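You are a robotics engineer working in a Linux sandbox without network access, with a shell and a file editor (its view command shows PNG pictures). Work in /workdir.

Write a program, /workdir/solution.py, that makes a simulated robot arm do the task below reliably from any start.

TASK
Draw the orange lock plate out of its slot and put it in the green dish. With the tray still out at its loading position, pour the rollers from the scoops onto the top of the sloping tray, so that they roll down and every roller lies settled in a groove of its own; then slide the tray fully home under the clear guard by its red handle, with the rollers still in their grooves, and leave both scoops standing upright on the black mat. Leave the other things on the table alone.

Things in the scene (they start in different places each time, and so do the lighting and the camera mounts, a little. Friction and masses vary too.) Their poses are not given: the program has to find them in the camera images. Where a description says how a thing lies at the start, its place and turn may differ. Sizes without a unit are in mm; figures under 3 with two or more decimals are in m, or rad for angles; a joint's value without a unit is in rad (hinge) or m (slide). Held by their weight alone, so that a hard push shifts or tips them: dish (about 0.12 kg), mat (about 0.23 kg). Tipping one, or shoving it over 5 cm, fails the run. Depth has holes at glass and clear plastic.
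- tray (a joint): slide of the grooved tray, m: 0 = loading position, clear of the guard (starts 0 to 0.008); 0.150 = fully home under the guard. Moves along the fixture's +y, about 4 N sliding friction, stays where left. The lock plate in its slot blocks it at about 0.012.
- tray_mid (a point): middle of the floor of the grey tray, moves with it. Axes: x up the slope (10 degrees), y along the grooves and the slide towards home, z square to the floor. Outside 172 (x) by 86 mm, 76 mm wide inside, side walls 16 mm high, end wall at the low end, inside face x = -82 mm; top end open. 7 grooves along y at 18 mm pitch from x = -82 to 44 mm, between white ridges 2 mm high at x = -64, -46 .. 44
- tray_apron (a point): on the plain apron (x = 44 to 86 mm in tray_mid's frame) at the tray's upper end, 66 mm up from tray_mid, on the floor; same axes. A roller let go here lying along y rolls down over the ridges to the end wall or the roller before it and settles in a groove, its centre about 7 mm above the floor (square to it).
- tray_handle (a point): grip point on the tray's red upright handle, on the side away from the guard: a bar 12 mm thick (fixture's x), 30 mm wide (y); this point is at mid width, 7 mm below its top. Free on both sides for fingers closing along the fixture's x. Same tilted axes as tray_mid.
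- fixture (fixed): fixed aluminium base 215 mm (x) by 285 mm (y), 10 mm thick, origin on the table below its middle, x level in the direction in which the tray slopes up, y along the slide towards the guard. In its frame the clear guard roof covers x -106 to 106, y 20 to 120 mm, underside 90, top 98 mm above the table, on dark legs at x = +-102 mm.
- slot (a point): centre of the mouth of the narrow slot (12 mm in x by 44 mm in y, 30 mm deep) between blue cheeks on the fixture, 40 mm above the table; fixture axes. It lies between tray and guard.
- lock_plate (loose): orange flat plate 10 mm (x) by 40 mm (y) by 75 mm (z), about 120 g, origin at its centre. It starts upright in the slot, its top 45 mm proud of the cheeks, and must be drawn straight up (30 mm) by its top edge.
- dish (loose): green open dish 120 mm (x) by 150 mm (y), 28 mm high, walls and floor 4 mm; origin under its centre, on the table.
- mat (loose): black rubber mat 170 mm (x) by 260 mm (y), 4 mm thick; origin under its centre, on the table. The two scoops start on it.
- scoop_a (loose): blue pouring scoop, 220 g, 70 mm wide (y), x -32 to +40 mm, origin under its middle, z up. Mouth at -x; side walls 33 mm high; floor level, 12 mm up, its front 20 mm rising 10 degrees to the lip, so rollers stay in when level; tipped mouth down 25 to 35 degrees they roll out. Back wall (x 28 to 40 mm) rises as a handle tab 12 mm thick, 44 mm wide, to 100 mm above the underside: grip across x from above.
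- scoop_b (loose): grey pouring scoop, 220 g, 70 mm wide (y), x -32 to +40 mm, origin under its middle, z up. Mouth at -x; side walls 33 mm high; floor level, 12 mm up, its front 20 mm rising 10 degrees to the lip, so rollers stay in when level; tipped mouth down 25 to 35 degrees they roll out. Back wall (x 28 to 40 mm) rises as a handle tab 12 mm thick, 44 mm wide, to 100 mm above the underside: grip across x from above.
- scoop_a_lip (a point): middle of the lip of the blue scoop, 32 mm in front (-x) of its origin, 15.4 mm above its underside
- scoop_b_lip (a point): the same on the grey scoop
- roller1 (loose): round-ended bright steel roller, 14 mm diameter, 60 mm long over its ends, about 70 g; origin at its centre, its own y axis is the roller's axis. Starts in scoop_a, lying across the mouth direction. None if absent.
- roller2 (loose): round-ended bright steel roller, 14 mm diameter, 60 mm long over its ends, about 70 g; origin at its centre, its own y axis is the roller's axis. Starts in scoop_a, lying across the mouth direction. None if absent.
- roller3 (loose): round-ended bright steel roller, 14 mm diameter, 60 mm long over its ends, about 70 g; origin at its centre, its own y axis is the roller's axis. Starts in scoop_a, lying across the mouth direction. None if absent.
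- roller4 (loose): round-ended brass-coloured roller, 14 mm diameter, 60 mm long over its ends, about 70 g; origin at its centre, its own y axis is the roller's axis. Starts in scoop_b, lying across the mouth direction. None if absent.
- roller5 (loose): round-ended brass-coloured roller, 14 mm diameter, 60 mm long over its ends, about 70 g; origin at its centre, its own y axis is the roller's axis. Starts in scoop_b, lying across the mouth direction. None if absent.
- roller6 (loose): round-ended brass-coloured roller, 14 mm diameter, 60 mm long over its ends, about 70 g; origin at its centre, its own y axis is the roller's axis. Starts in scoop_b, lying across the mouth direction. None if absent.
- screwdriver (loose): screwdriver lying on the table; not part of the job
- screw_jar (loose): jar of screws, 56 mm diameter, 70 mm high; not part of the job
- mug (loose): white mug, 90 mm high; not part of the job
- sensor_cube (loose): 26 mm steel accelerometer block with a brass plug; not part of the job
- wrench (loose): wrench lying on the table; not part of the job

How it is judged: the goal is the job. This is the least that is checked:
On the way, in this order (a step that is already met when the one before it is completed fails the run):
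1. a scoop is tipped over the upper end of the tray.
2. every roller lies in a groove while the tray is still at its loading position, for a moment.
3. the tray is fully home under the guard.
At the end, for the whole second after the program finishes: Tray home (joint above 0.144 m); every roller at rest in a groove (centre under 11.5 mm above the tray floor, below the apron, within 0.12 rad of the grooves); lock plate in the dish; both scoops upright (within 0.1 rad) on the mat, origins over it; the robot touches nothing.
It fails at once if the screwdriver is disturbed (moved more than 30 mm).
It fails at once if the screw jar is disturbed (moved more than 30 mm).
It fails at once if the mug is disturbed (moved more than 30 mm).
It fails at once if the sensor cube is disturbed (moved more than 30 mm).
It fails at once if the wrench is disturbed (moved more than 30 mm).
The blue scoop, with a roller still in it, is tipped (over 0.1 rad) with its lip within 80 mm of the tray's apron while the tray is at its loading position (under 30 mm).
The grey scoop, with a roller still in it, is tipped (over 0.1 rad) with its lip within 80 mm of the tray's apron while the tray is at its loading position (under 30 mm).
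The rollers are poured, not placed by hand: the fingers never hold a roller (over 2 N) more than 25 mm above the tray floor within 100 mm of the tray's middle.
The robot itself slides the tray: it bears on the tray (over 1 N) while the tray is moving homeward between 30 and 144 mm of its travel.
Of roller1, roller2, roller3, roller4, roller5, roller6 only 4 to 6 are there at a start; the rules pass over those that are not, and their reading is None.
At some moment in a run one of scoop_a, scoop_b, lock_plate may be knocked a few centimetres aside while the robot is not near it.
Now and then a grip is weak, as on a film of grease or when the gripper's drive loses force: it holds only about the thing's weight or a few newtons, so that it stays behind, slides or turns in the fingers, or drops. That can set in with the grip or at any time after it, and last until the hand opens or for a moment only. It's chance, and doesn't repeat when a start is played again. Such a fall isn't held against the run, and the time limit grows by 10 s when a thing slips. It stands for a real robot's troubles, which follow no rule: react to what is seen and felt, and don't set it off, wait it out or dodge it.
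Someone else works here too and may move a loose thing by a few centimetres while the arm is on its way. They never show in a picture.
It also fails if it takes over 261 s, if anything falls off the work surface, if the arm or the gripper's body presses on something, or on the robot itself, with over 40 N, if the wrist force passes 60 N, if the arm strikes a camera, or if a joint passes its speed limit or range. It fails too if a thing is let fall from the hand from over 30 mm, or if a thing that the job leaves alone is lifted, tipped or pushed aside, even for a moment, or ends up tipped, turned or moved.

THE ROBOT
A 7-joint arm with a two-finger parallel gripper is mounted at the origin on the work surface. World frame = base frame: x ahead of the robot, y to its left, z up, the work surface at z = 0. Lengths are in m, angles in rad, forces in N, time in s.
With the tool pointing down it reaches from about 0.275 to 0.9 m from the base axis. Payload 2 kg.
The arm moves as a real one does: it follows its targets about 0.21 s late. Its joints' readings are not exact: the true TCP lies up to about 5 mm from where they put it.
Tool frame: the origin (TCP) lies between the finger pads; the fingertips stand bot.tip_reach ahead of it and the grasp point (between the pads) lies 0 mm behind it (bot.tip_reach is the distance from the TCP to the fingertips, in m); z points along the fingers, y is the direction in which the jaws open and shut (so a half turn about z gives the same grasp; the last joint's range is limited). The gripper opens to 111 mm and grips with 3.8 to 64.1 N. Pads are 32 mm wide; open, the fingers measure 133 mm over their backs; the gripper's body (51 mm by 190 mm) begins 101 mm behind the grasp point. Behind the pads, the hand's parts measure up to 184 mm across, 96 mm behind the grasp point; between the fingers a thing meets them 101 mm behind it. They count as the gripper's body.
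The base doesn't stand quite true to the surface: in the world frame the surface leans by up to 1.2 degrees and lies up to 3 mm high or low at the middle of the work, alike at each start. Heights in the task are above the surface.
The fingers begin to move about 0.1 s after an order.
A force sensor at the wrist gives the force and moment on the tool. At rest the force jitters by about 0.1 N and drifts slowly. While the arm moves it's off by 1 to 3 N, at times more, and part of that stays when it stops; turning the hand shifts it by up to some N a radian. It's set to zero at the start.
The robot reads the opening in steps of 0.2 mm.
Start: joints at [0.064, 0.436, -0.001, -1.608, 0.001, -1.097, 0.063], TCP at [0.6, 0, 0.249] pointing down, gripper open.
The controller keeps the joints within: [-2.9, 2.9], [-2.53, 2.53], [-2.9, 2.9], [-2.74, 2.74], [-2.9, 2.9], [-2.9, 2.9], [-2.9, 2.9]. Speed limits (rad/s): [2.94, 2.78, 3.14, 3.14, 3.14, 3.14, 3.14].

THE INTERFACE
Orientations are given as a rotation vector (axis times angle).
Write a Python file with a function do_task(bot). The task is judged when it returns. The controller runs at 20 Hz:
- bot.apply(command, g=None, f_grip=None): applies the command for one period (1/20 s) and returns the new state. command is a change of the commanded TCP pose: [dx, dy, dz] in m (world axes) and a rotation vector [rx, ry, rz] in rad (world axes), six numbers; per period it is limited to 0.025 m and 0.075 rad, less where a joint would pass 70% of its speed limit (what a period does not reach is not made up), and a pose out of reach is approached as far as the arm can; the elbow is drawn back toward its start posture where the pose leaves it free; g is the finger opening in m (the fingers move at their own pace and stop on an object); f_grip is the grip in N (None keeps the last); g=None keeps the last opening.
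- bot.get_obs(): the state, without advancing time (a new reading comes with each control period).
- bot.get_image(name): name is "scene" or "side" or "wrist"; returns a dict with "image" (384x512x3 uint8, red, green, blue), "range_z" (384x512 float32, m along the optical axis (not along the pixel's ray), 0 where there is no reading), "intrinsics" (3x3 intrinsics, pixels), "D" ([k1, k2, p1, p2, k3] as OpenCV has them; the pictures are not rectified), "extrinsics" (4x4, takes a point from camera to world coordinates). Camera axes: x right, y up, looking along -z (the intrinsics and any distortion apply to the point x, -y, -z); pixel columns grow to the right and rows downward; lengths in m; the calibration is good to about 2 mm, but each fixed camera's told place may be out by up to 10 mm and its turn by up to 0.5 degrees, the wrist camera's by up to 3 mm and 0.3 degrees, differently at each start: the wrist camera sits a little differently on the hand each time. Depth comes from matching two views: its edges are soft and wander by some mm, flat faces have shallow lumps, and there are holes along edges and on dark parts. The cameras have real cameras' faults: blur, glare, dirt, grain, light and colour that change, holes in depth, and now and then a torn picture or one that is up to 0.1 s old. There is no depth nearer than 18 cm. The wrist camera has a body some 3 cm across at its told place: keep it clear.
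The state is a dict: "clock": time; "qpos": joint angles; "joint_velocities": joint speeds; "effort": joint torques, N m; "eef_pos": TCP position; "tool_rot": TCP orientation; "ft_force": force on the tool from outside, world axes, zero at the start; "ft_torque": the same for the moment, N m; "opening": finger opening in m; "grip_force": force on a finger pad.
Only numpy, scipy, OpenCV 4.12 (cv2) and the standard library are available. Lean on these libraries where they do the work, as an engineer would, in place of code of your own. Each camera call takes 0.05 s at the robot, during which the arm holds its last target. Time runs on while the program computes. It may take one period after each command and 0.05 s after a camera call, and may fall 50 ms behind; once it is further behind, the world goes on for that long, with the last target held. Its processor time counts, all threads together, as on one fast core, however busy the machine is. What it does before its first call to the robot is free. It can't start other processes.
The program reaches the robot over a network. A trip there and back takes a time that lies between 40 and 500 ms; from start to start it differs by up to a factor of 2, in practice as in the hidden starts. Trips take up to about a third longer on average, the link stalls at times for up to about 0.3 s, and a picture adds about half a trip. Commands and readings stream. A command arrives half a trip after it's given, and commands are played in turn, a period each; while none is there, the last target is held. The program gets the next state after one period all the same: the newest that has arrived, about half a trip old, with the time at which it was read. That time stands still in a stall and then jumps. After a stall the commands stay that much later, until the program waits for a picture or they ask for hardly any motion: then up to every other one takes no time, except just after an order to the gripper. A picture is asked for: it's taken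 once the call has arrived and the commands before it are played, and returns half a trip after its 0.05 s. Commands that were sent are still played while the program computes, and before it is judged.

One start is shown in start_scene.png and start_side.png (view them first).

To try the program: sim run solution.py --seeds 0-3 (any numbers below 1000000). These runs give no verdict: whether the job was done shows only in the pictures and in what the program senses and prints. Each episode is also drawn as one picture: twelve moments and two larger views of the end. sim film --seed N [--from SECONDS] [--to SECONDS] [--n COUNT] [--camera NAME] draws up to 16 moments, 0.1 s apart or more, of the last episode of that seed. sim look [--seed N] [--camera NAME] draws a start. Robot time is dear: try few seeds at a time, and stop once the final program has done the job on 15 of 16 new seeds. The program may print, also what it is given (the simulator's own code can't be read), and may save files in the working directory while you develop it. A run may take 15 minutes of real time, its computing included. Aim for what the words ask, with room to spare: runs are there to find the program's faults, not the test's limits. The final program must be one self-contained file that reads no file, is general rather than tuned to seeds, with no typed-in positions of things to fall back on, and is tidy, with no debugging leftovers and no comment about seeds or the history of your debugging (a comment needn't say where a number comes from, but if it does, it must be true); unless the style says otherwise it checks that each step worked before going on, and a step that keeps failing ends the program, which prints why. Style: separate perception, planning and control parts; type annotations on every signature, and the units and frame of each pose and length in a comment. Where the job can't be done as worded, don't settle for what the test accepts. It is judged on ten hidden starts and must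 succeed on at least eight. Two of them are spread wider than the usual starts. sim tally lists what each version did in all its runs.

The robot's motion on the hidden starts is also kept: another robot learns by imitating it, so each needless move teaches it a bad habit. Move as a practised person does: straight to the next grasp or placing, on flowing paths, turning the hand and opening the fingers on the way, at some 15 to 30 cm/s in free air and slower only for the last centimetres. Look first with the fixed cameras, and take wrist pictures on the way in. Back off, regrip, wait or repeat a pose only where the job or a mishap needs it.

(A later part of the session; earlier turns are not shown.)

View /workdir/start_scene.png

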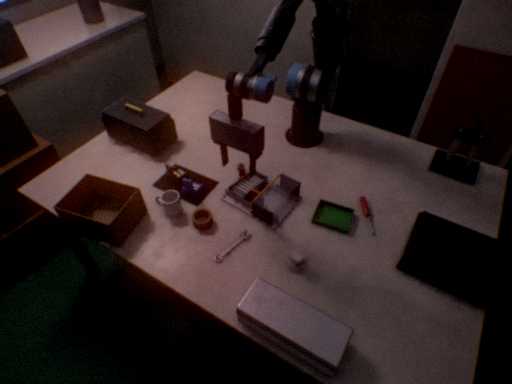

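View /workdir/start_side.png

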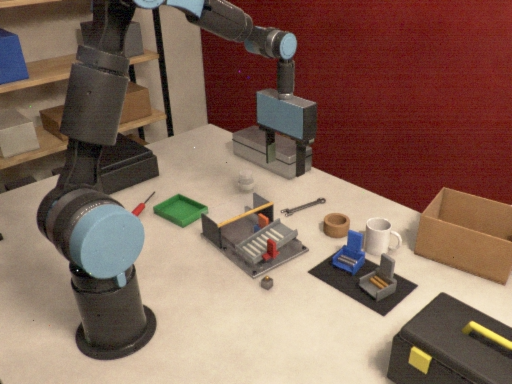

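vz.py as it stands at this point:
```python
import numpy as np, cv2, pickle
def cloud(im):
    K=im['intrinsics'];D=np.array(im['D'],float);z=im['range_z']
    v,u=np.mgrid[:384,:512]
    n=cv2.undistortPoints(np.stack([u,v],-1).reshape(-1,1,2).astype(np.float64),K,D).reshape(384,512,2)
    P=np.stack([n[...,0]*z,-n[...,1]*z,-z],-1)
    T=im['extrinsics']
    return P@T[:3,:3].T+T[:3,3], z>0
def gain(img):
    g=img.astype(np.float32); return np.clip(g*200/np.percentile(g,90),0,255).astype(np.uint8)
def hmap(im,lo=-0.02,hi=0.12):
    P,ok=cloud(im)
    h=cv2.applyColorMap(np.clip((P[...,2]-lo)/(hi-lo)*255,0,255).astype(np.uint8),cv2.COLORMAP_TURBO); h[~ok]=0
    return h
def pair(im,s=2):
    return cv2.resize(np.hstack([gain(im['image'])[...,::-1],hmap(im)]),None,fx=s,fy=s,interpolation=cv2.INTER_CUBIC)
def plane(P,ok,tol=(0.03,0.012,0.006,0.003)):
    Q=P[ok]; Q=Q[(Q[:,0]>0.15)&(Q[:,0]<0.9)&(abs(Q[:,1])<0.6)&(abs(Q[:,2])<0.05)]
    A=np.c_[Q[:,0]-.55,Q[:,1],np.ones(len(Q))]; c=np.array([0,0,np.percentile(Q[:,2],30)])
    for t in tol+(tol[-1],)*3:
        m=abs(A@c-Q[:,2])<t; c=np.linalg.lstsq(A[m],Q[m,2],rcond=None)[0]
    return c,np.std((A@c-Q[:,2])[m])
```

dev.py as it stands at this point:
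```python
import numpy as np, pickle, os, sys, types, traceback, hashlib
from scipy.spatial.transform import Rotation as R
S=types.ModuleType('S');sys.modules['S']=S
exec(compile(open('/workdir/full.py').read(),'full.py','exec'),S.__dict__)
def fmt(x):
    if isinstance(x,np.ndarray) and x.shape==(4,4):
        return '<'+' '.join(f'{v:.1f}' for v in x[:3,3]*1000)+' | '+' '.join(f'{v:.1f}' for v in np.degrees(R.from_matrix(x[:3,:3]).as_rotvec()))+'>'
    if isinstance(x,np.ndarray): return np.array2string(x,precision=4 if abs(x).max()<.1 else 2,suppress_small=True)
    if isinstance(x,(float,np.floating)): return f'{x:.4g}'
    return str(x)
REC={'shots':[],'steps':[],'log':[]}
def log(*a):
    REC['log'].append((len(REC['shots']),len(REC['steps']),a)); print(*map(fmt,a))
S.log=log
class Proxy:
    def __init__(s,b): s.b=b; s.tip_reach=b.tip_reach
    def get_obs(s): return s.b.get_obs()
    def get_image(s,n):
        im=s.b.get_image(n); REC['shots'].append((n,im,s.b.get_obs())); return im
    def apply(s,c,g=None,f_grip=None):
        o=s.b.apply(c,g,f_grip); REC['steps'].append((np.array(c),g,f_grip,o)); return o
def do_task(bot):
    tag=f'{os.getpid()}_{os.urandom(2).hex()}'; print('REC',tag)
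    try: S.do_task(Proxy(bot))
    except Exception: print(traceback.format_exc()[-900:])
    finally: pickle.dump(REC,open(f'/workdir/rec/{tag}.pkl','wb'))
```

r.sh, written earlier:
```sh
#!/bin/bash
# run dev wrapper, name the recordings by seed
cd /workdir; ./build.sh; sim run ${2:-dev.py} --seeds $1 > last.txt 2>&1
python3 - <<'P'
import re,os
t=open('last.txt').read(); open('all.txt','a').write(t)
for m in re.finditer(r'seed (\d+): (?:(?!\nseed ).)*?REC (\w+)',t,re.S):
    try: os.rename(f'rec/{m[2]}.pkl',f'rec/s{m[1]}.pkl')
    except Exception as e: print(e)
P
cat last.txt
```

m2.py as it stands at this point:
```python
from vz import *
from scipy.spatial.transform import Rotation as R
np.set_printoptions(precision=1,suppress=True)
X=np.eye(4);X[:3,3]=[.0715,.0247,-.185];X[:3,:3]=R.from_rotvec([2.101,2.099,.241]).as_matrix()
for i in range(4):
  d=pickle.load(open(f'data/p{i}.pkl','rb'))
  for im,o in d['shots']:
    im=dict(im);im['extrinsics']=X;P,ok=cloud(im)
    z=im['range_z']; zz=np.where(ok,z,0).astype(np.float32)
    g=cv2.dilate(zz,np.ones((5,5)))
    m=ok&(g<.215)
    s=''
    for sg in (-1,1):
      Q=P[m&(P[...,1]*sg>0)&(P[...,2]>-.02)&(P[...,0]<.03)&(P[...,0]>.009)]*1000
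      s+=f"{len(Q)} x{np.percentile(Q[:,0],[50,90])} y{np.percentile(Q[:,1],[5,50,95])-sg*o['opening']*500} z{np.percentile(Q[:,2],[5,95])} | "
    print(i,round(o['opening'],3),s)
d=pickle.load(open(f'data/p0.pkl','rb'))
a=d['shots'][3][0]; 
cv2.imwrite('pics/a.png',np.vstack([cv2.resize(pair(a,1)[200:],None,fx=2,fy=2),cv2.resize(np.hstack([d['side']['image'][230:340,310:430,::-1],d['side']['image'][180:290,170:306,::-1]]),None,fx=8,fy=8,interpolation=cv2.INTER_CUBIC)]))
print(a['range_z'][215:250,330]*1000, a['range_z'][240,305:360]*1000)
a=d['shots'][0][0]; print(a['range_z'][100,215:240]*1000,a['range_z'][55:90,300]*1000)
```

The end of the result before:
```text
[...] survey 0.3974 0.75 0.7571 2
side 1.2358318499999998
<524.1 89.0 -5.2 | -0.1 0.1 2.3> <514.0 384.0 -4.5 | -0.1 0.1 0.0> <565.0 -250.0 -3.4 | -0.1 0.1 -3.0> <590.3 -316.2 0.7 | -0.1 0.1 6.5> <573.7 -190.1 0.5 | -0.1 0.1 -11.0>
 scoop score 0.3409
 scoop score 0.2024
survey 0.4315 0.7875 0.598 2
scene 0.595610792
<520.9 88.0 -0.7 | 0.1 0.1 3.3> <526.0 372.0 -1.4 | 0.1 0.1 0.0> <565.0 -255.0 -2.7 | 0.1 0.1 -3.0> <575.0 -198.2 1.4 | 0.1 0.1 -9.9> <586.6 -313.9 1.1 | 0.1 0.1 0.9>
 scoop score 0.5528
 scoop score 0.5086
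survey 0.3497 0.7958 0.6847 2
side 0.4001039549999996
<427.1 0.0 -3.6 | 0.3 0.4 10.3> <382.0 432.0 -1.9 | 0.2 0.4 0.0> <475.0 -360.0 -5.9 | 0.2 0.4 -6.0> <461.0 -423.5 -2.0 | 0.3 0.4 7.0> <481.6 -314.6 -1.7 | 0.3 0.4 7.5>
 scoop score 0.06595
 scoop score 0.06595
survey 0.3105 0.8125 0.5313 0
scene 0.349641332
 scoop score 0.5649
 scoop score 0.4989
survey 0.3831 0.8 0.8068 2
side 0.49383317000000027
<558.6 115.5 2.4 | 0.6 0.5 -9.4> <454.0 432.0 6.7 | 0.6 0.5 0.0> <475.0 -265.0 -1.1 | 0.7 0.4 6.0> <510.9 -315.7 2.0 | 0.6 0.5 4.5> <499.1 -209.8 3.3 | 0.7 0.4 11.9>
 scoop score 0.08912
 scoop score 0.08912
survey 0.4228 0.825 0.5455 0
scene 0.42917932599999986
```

```bash
cd /workdir; ./r.sh 1-2
```

```text
seed 1: ran (52.43 s, 1.03 s of it while the program computed)
  peaks (forces smoothed over 0.04 s; joint_speed as a share of its limit): {'wrist_N': 22.91, 'joint_speed': 0.63}; upsets: ['scoop_b knocked at 34.5 s']
  printed:
    REC 5893_83a2
     scoop score 0.5809
     scoop score 0.4944
    survey 0.3784 0.7625 0.6804 2
    look 3.217 <-0.0 -0.9 -0.8 | -0.0 0.1 -0.3> [-0.0062  0.0055  0.0017] [-4.24  0.63 -0.  ]
    station 0.5686 0.999 0.002584 <424.5 6.1 2.4 | 0.3 0.3 10.2> <0.2 -82.3 44.8 | 0.0 0.0 0.1>
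    grasp 0.009975 19.92 [-7.63  1.87 15.86]
    look 8.292 <2.4 -0.8 -1.4 | 0.0 0.1 0.1> [-0.0052  0.0033  0.0019] [-4.93  0.48 -0.49]
    dish 0.7626 0.9597 <377.8 420.9 4.2 | 0.2 0.3 -5.5>
    look 12.45 <0.8 0.1 -1.1 | 0.1 0.0 0.1> [-0.0043  0.0036  0.0023] [-4.6   0.39  0.47]
    look 15.96 <-1.7 -0.2 -1.5 | -0.2 0.1 -0.0> [-0.0062  0.0068  0.0018] [-4.95  0.5   0.07]
    scoop 0.6899 0.9685 <476.6 -305.8 3.5 | 0.4 0.3 5.4> <-2.8 9.1 5.3 | 0.2 -0.1 -4.9>
    in scoop 961 2.905
    mat 0.5568 <-0.6 5.0 5.8 | 0.2 -0.1 0.0>
    grasp 0.0119 44.97 [-6.98  3.08  9.96]
    look 20.44 <2.4 0.6 -0.9 | -0.3 0.1 0.1> [-0.0069  0.0066  0.0014] [-4.1   0.5  -5.06]
    held 0.9772 <1.5 -0.5 -3.2 | -0.1 -0.3 0.2>
    in scoop 1736 2.606
    tray 0.9914 <-0.1 -0.6 -0.6 | -0.0 0.0 0.0>
    look 25.91 <-1.4 -1.1 -1.1 | -0.3 0.1 -0.1> [-0.0064  0.0076  0.0018] [-4.5   1.07 -2.8 ]
    held 0.9881 <-0.2 -1.7 -0.1 | -1.6 0.6 -0.2>
    in scoop 1776 0
    mat 0.4574 <7.3 25.9 -0.2 | 0.0 0.0 0.0>
    look 29.44 <-1.8 -1.0 -0.6 | -0.2 0.1 -0.0> [-0.0063  0.0081  0.002 ] [-5.    0.89 -0.05]
    scoop 0.7199 0.9542 <459.4 -416.0 2.7 | 0.5 0.4 1.3> <-1.9 6.9 4.8 | 0.3 -0.1 -1.8>
    in scoop 968 2.872
    mat 0.5795 <-6.8 -30.9 0.0 | 0.0 -0.0 3.0>
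    grasp 0.0119 44.98 [-6.11  2.34  8.04]
    look 34.33 <1.8 0.2 -0.8 | -0.3 0.2 0.0> [-0.0071  0.0069  0.0013] [-4.56  0.07 -4.28]
    held 0.9631 <1.2 -0.1 -1.8 | -0.2 -0.1 0.1>
    in scoop 1711 2.553
    tray 0.9988 <0.2 0.0 0.1 | -0.0 0.0 0.0>
    look 40.46 <-2.5 -1.8 -0.9 | -0.3 0.1 -0.1> [-0.0062  0.008   0.002 ] [-4.97  1.03 -2.5 ]
    held 0.9946 <0.1 -0.9 -0.3 | -0.9 0.5 -0.3>
    in scoop 1776 0
    mat 0.4233 <5.3 -4.7 -0.0 | -0.0 -0.0 -6.0>
    look 44.79 <2.3 -1.1 -1.6 | -0.2 0.2 0.0> [-0.0065  0.0083  0.0017] [-4.36  0.06 -0.16]
    tray 0.9997 <-1.1 1.0 0.1 | -0.0 0.0 0.0>
    slide 0.004165
    grasp 0.01208 12 [-8.83 -0.02  8.89]
    look 50.93 <-0.2 -1.0 0.9 | -0.1 0.1 -0.0> [-0.0065  0.007   0.0014] [-4.09  0.71  0.35]
    handle 132 0.984 <-0.2 0.1 0.0 | 0.0 -0.0 -0.0> 0.1512
seed 2: ran (51.35 s, 1.03 s of it while the program computed)
  peaks (forces smoothed over 0.04 s; joint_speed as a share of its limit): {'wrist_N': 16.41, 'joint_speed': 0.55}; upsets: ['dish was moved 19 mm at 7.6 s', 'lock_plate knocked at 46.0 s']
  printed:
    REC 5894_91a7
     scoop score 0.6155
     scoop score 0.5214
    survey 0.4153 0.575 0.7614 2
    look 3.542 <-0.5 -0.5 -0.5 | -0.0 0.1 -0.3> [-0.0088  0.005  -0.0004] [-1.28 -0.8   0.1 ]
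    station 0.5292 0.9971 -0.004772 <498.3 36.2 0.2 | 0.2 0.5 -9.5> <-0.1 -81.0 45.0 | 0.0 0.0 -0.3>
    grasp 0.009975 19.97 [-4.02  0.52 11.41]
    look 8.217 <2.7 -0.9 -1.3 | -0.0 0.1 0.1> [-0.009   0.0032 -0.0002] [-2.11 -0.77 -1.21]
    dish 0.706 0.9628 <536.1 299.4 0.9 | 0.2 0.5 -2.7>
    look 12.43 <0.4 0.1 -1.3 | 0.4 0.0 0.1> [-0.0082  0.003   0.0001] [-2.   -0.28  0.03]
    look 15.29 <-1.9 -0.7 -1.1 | 0.0 0.1 -0.0> [-0.0097  0.0053 -0.0008] [-1.8  -0.68  0.14]
    scoop 0.6919 0.9539 <516.5 -286.0 1.7 | 0.3 0.5 2.3> <-16.8 -4.1 -9.3 | -0.2 0.9 -5.1>
    in scoop 972 2.868
    mat 0.5426 <-11.0 -9.0 -8.6 | -0.2 0.9 -0.0>
    grasp 0.0119 45 [-1.6   0.11  4.54]
    look 19.76 <1.2 -0.2 -1.0 | 0.0 0.0 0.1> [-0.01    0.0058 -0.0002] [-1.95 -0.93 -4.24]
    held 0.9831 <-1.4 0.2 -1.3 | -0.4 0.5 -0.2>
    in scoop 1863 2.697
    tray 0.9927 <0.0 0.2 -0.2 | -0.0 0.0 0.0>
    look 25.06 <-1.9 -1.8 -1.1 | 0.0 0.1 0.1> [-0.0096  0.0058 -0.0008] [-1.64 -0.68 -2.56]
    held 0.9964 <-0.4 0.1 0.2 | 0.2 0.7 -0.1>
    in scoop 1844 0
    mat 0.4517 <-6.8 30.9 -0.1 | 0.0 -0.0 0.0>
    look 28.61 <-1.7 -0.3 -0.1 | -0.0 0.1 -0.1> [-0.0097  0.0065 -0.0006] [-1.41 -0.63 -0.23]
    scoop 0.7328 0.9643 <518.3 -393.8 0.7 | 0.4 0.5 2.8> <-15.3 -9.8 -9.2 | -0.2 0.8 2.5>
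    in scoop 985 2.851
    mat 0.6747 <1.3 -35.3 -0.1 | 0.0 -0.0 3.0>
    grasp 0.0119 45 [-1.46  0.73  4.2 ]
    look 33.56 <2.2 -0.2 -1.0 | 0.0 0.1 0.0> [-0.0099  0.0055 -0.0003] [-2.11 -0.57 -4.33]
    held 0.9888 <-1.4 -0.2 -3.1 | -0.2 0.7 -0.4>
    in scoop 1849 2.687
    tray 0.9914 <0.0 0.0 0.2 | -0.0 0.0 0.0>
    look 39.38 <-2.3 -1.7 -1.3 | 0.1 0.1 -0.0> [-0.0096  0.0062 -0.0008] [-1.77 -0.92 -2.12]
    held 0.9953 <-0.6 -0.5 -0.4 | -0.7 1.1 0.4>
    in scoop 1833 0
    mat 0.4602 <-0.8 -4.9 -0.1 | -0.0 -0.0 -3.0>
    look 43.8 <1.6 -1.8 -1.8 | 0.1 0.1 -0.1> [-0.0097  0.0064 -0.001 ] [-1.57 -0.38  0.23]
    tray 0.9922 <-0.9 0.2 -1.1 | -0.0 0.0 0.0>
    slide 0.005384
    grasp 0.0119 12 [ 1.1  -1.07  4.64]
    look 49.94 <-0.4 -0.3 0.9 | 0.0 0.1 -0.0> [-0.0094  0.005  -0.0008] [-1.85 -0.41 -0.16]
    handle 157 0.9929 <-0.8 0.2 0.0 | 0.0 0.0 0.0> 0.1499
seed 1 drawn, picture: /workdir/pics/film_7_1.png
seed 2 drawn, picture: /workdir/pics/film_7_2.png
2 run
```

View /workdir/pics/film_7_1.png

```bash
cd /workdir; cat > shots.py <<'E'
import sys
from vz import *
d=pickle.load(open(f'rec/s{sys.argv[1]}.pkl','rb'))
sh=d['shots']; idx=[int(x) for x in sys.argv[2:]] or range(2,len(sh))
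ims=[]
for i in idx:
    n,im,o=sh[i]; a=pair(im,1) if len(sys.argv)>2 else im['image'][...,::-1].copy(); cv2.putText(a,f"{i} {n} {o['clock']:.1f}",(5,20),0,.6,(255,0,255),2); ims.append(a)
w=2 if len(sys.argv)>2 else 4
while len(ims)%w: ims.append(ims[0]*0)
cv2.imwrite(f'pics/s{sys.argv[1]}.png',np.vstack([np.hstack(ims[i:i+w]) for i in range(0,len(ims),w)]))
E
python3 shots.py 1; python3 shots.py 2
```

View /workdir/pics/s2.png

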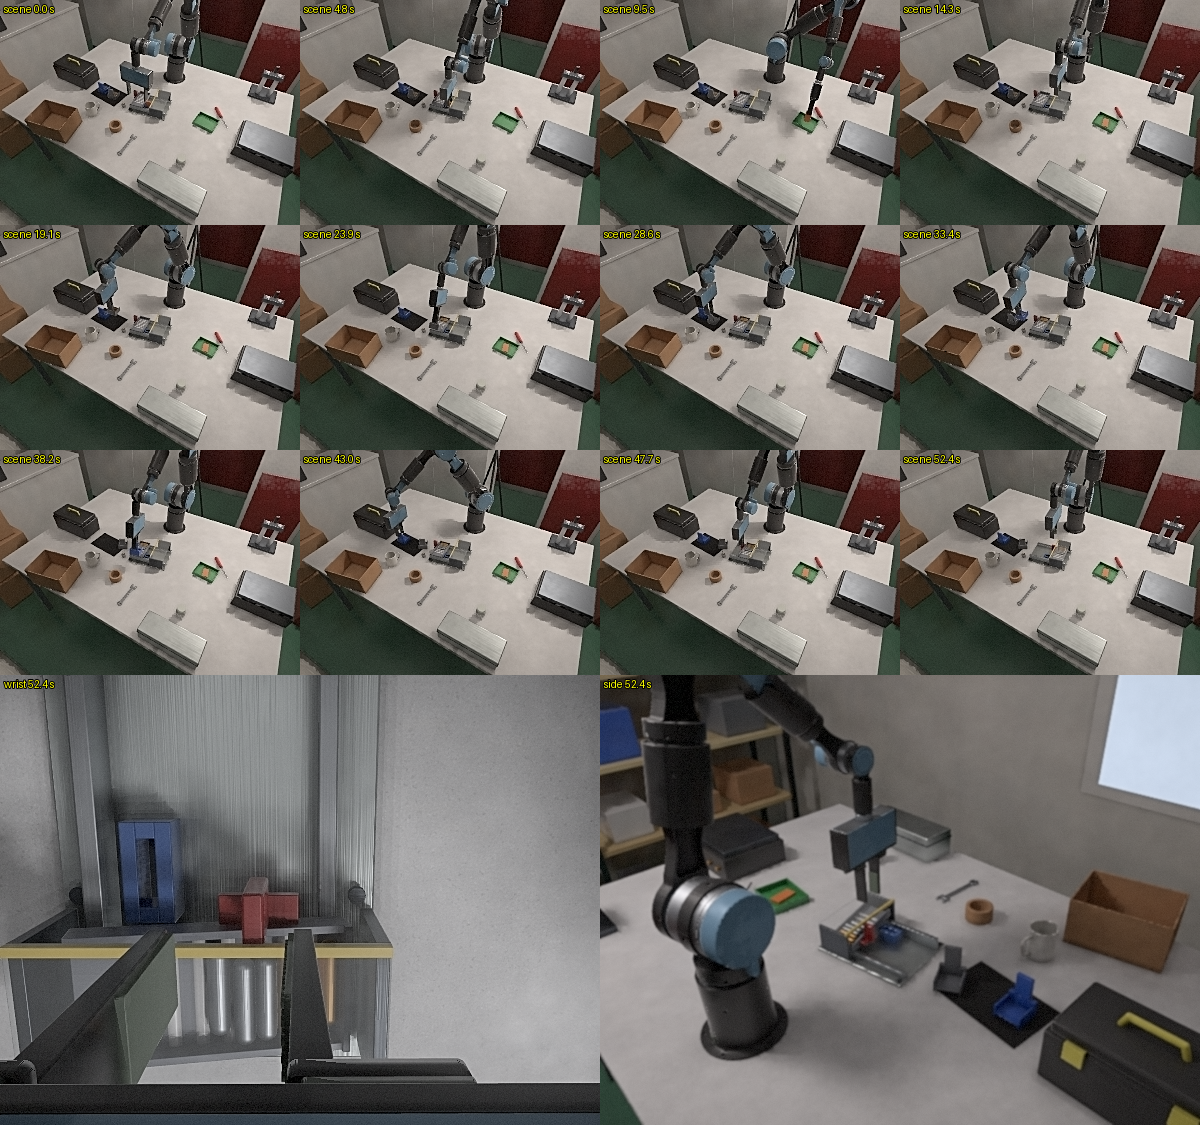

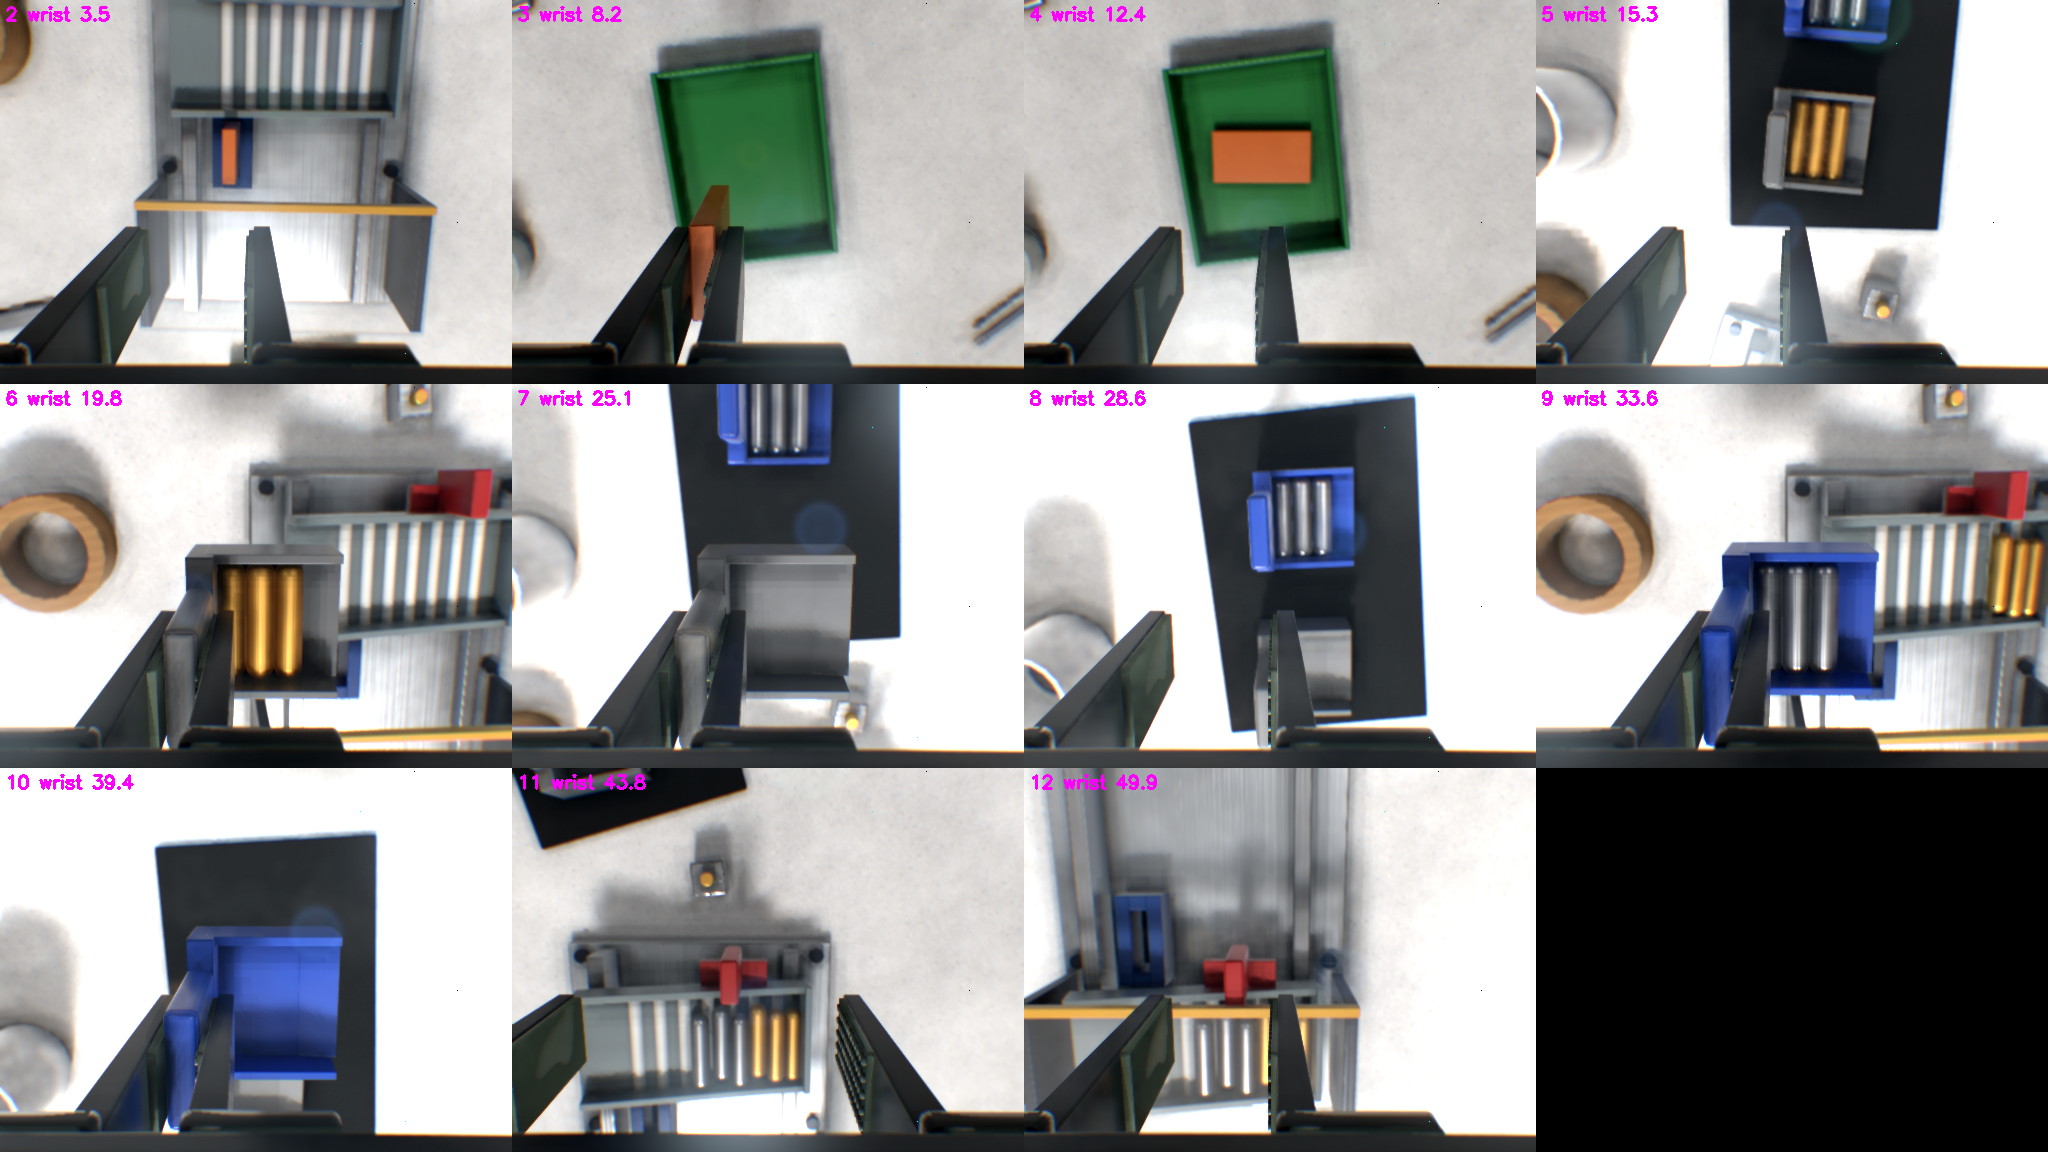

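```bash
cd /workdir; cat > trayv.py <<'E'
import sys,pickle
from dev import S,fmt
from S import *
S.log=lambda *a:None
def ortho(im,T,z=0.012,k=4):
    xs,ys=np.meshgrid(np.arange(-95,95,1/k)/1000,np.arange(50,-50,-1/k)/1000)
    P=carry(inverse(im['extrinsics'])@T@FLOOR_IN_TRAY,np.dstack([xs,ys,xs*0+z]))*[1,-1,-1]
    uv=cv2.projectPoints(P.reshape(-1,3),np.zeros(3),np.zeros(3),im['intrinsics'],np.array(im['D'],float))[0].reshape(xs.shape+(2,)).astype(np.float32)
    return cv2.remap(im['image'],uv[...,0],uv[...,1],cv2.INTER_CUBIC)[...,::-1].copy()
rows=[]
for a in sys.argv[1:]:
  d=pickle.load(open(f'rec/s{a}.pkl','rb'))
  st=[l for l in d['log'] if l[2][0]=='station'][-1][2]; F=st[4];T=F@st[5]
  for l in d['log']:
   if l[2][0]=='tray':
    n,im,o=d['shots'][l[0]-1]; v=View(im,2,.001,np.array([-.0065,.0055])); T=T@l[2][2]
    P=carry(inverse(T@FLOOR_IN_TRAY),View(im,1,.001,np.array([-.0065,.0055])).points.reshape(-1,3))*1000
    P=P[(abs(P[:,1])<18)&(abs(P[:,0])<90)&(abs(P[:,2])<30)]
    if (P[P[:,0]>-76][:,2]>9).mean()<.05: continue
    I=ortho(im,T,.008); G=np.full_like(I,255)
    for x in range(-64,45,18): cv2.line(I,((x+95)*4,0),((x+95)*4,70),(0,0,255),1);cv2.line(G,((x+95)*4,0),((x+95)*4,400),(0,0,255),1)
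    for z in (0,14,16): cv2.line(G,(0,360-z*15),(760,360-z*15),(200,200,0),1)
    for x,y,z in P: cv2.circle(G,(int((x+95)*4),int(360-z*15)),0,(0,0,0))
    cv2.putText(I,f"{a} {o['clock']:.0f}",(5,390),0,.8,(255,0,255),2)
    rows.append(cv2.resize(np.vstack([I,G[60:]]),None,fx=.66,fy=.66,interpolation=cv2.INTER_AREA))
while len(rows)%4: rows.append(rows[0]*0)
cv2.imwrite('pics/a.png',np.vstack([np.hstack(rows[i:i+4]) for i in range(0,len(rows),4)]))
E
python3 trayv.py 1 2
```

View /workdir/pics/a.png

```bash
cd /workdir; sim film --seed 2 --from 21.3 --to 22.8 --n 16 --camera wrist
```

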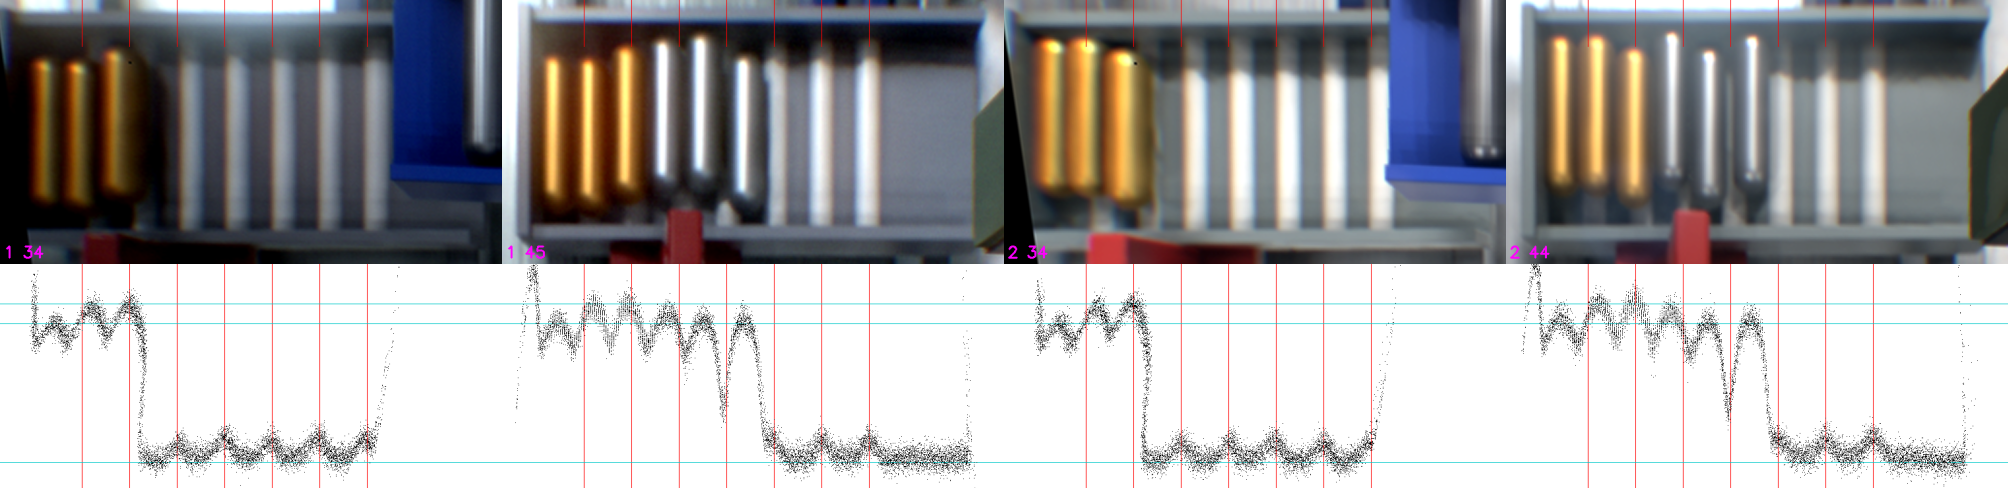

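```text
picture: /workdir/pics/part_0_2.png
```

View /workdir/pics/part_0_2.png

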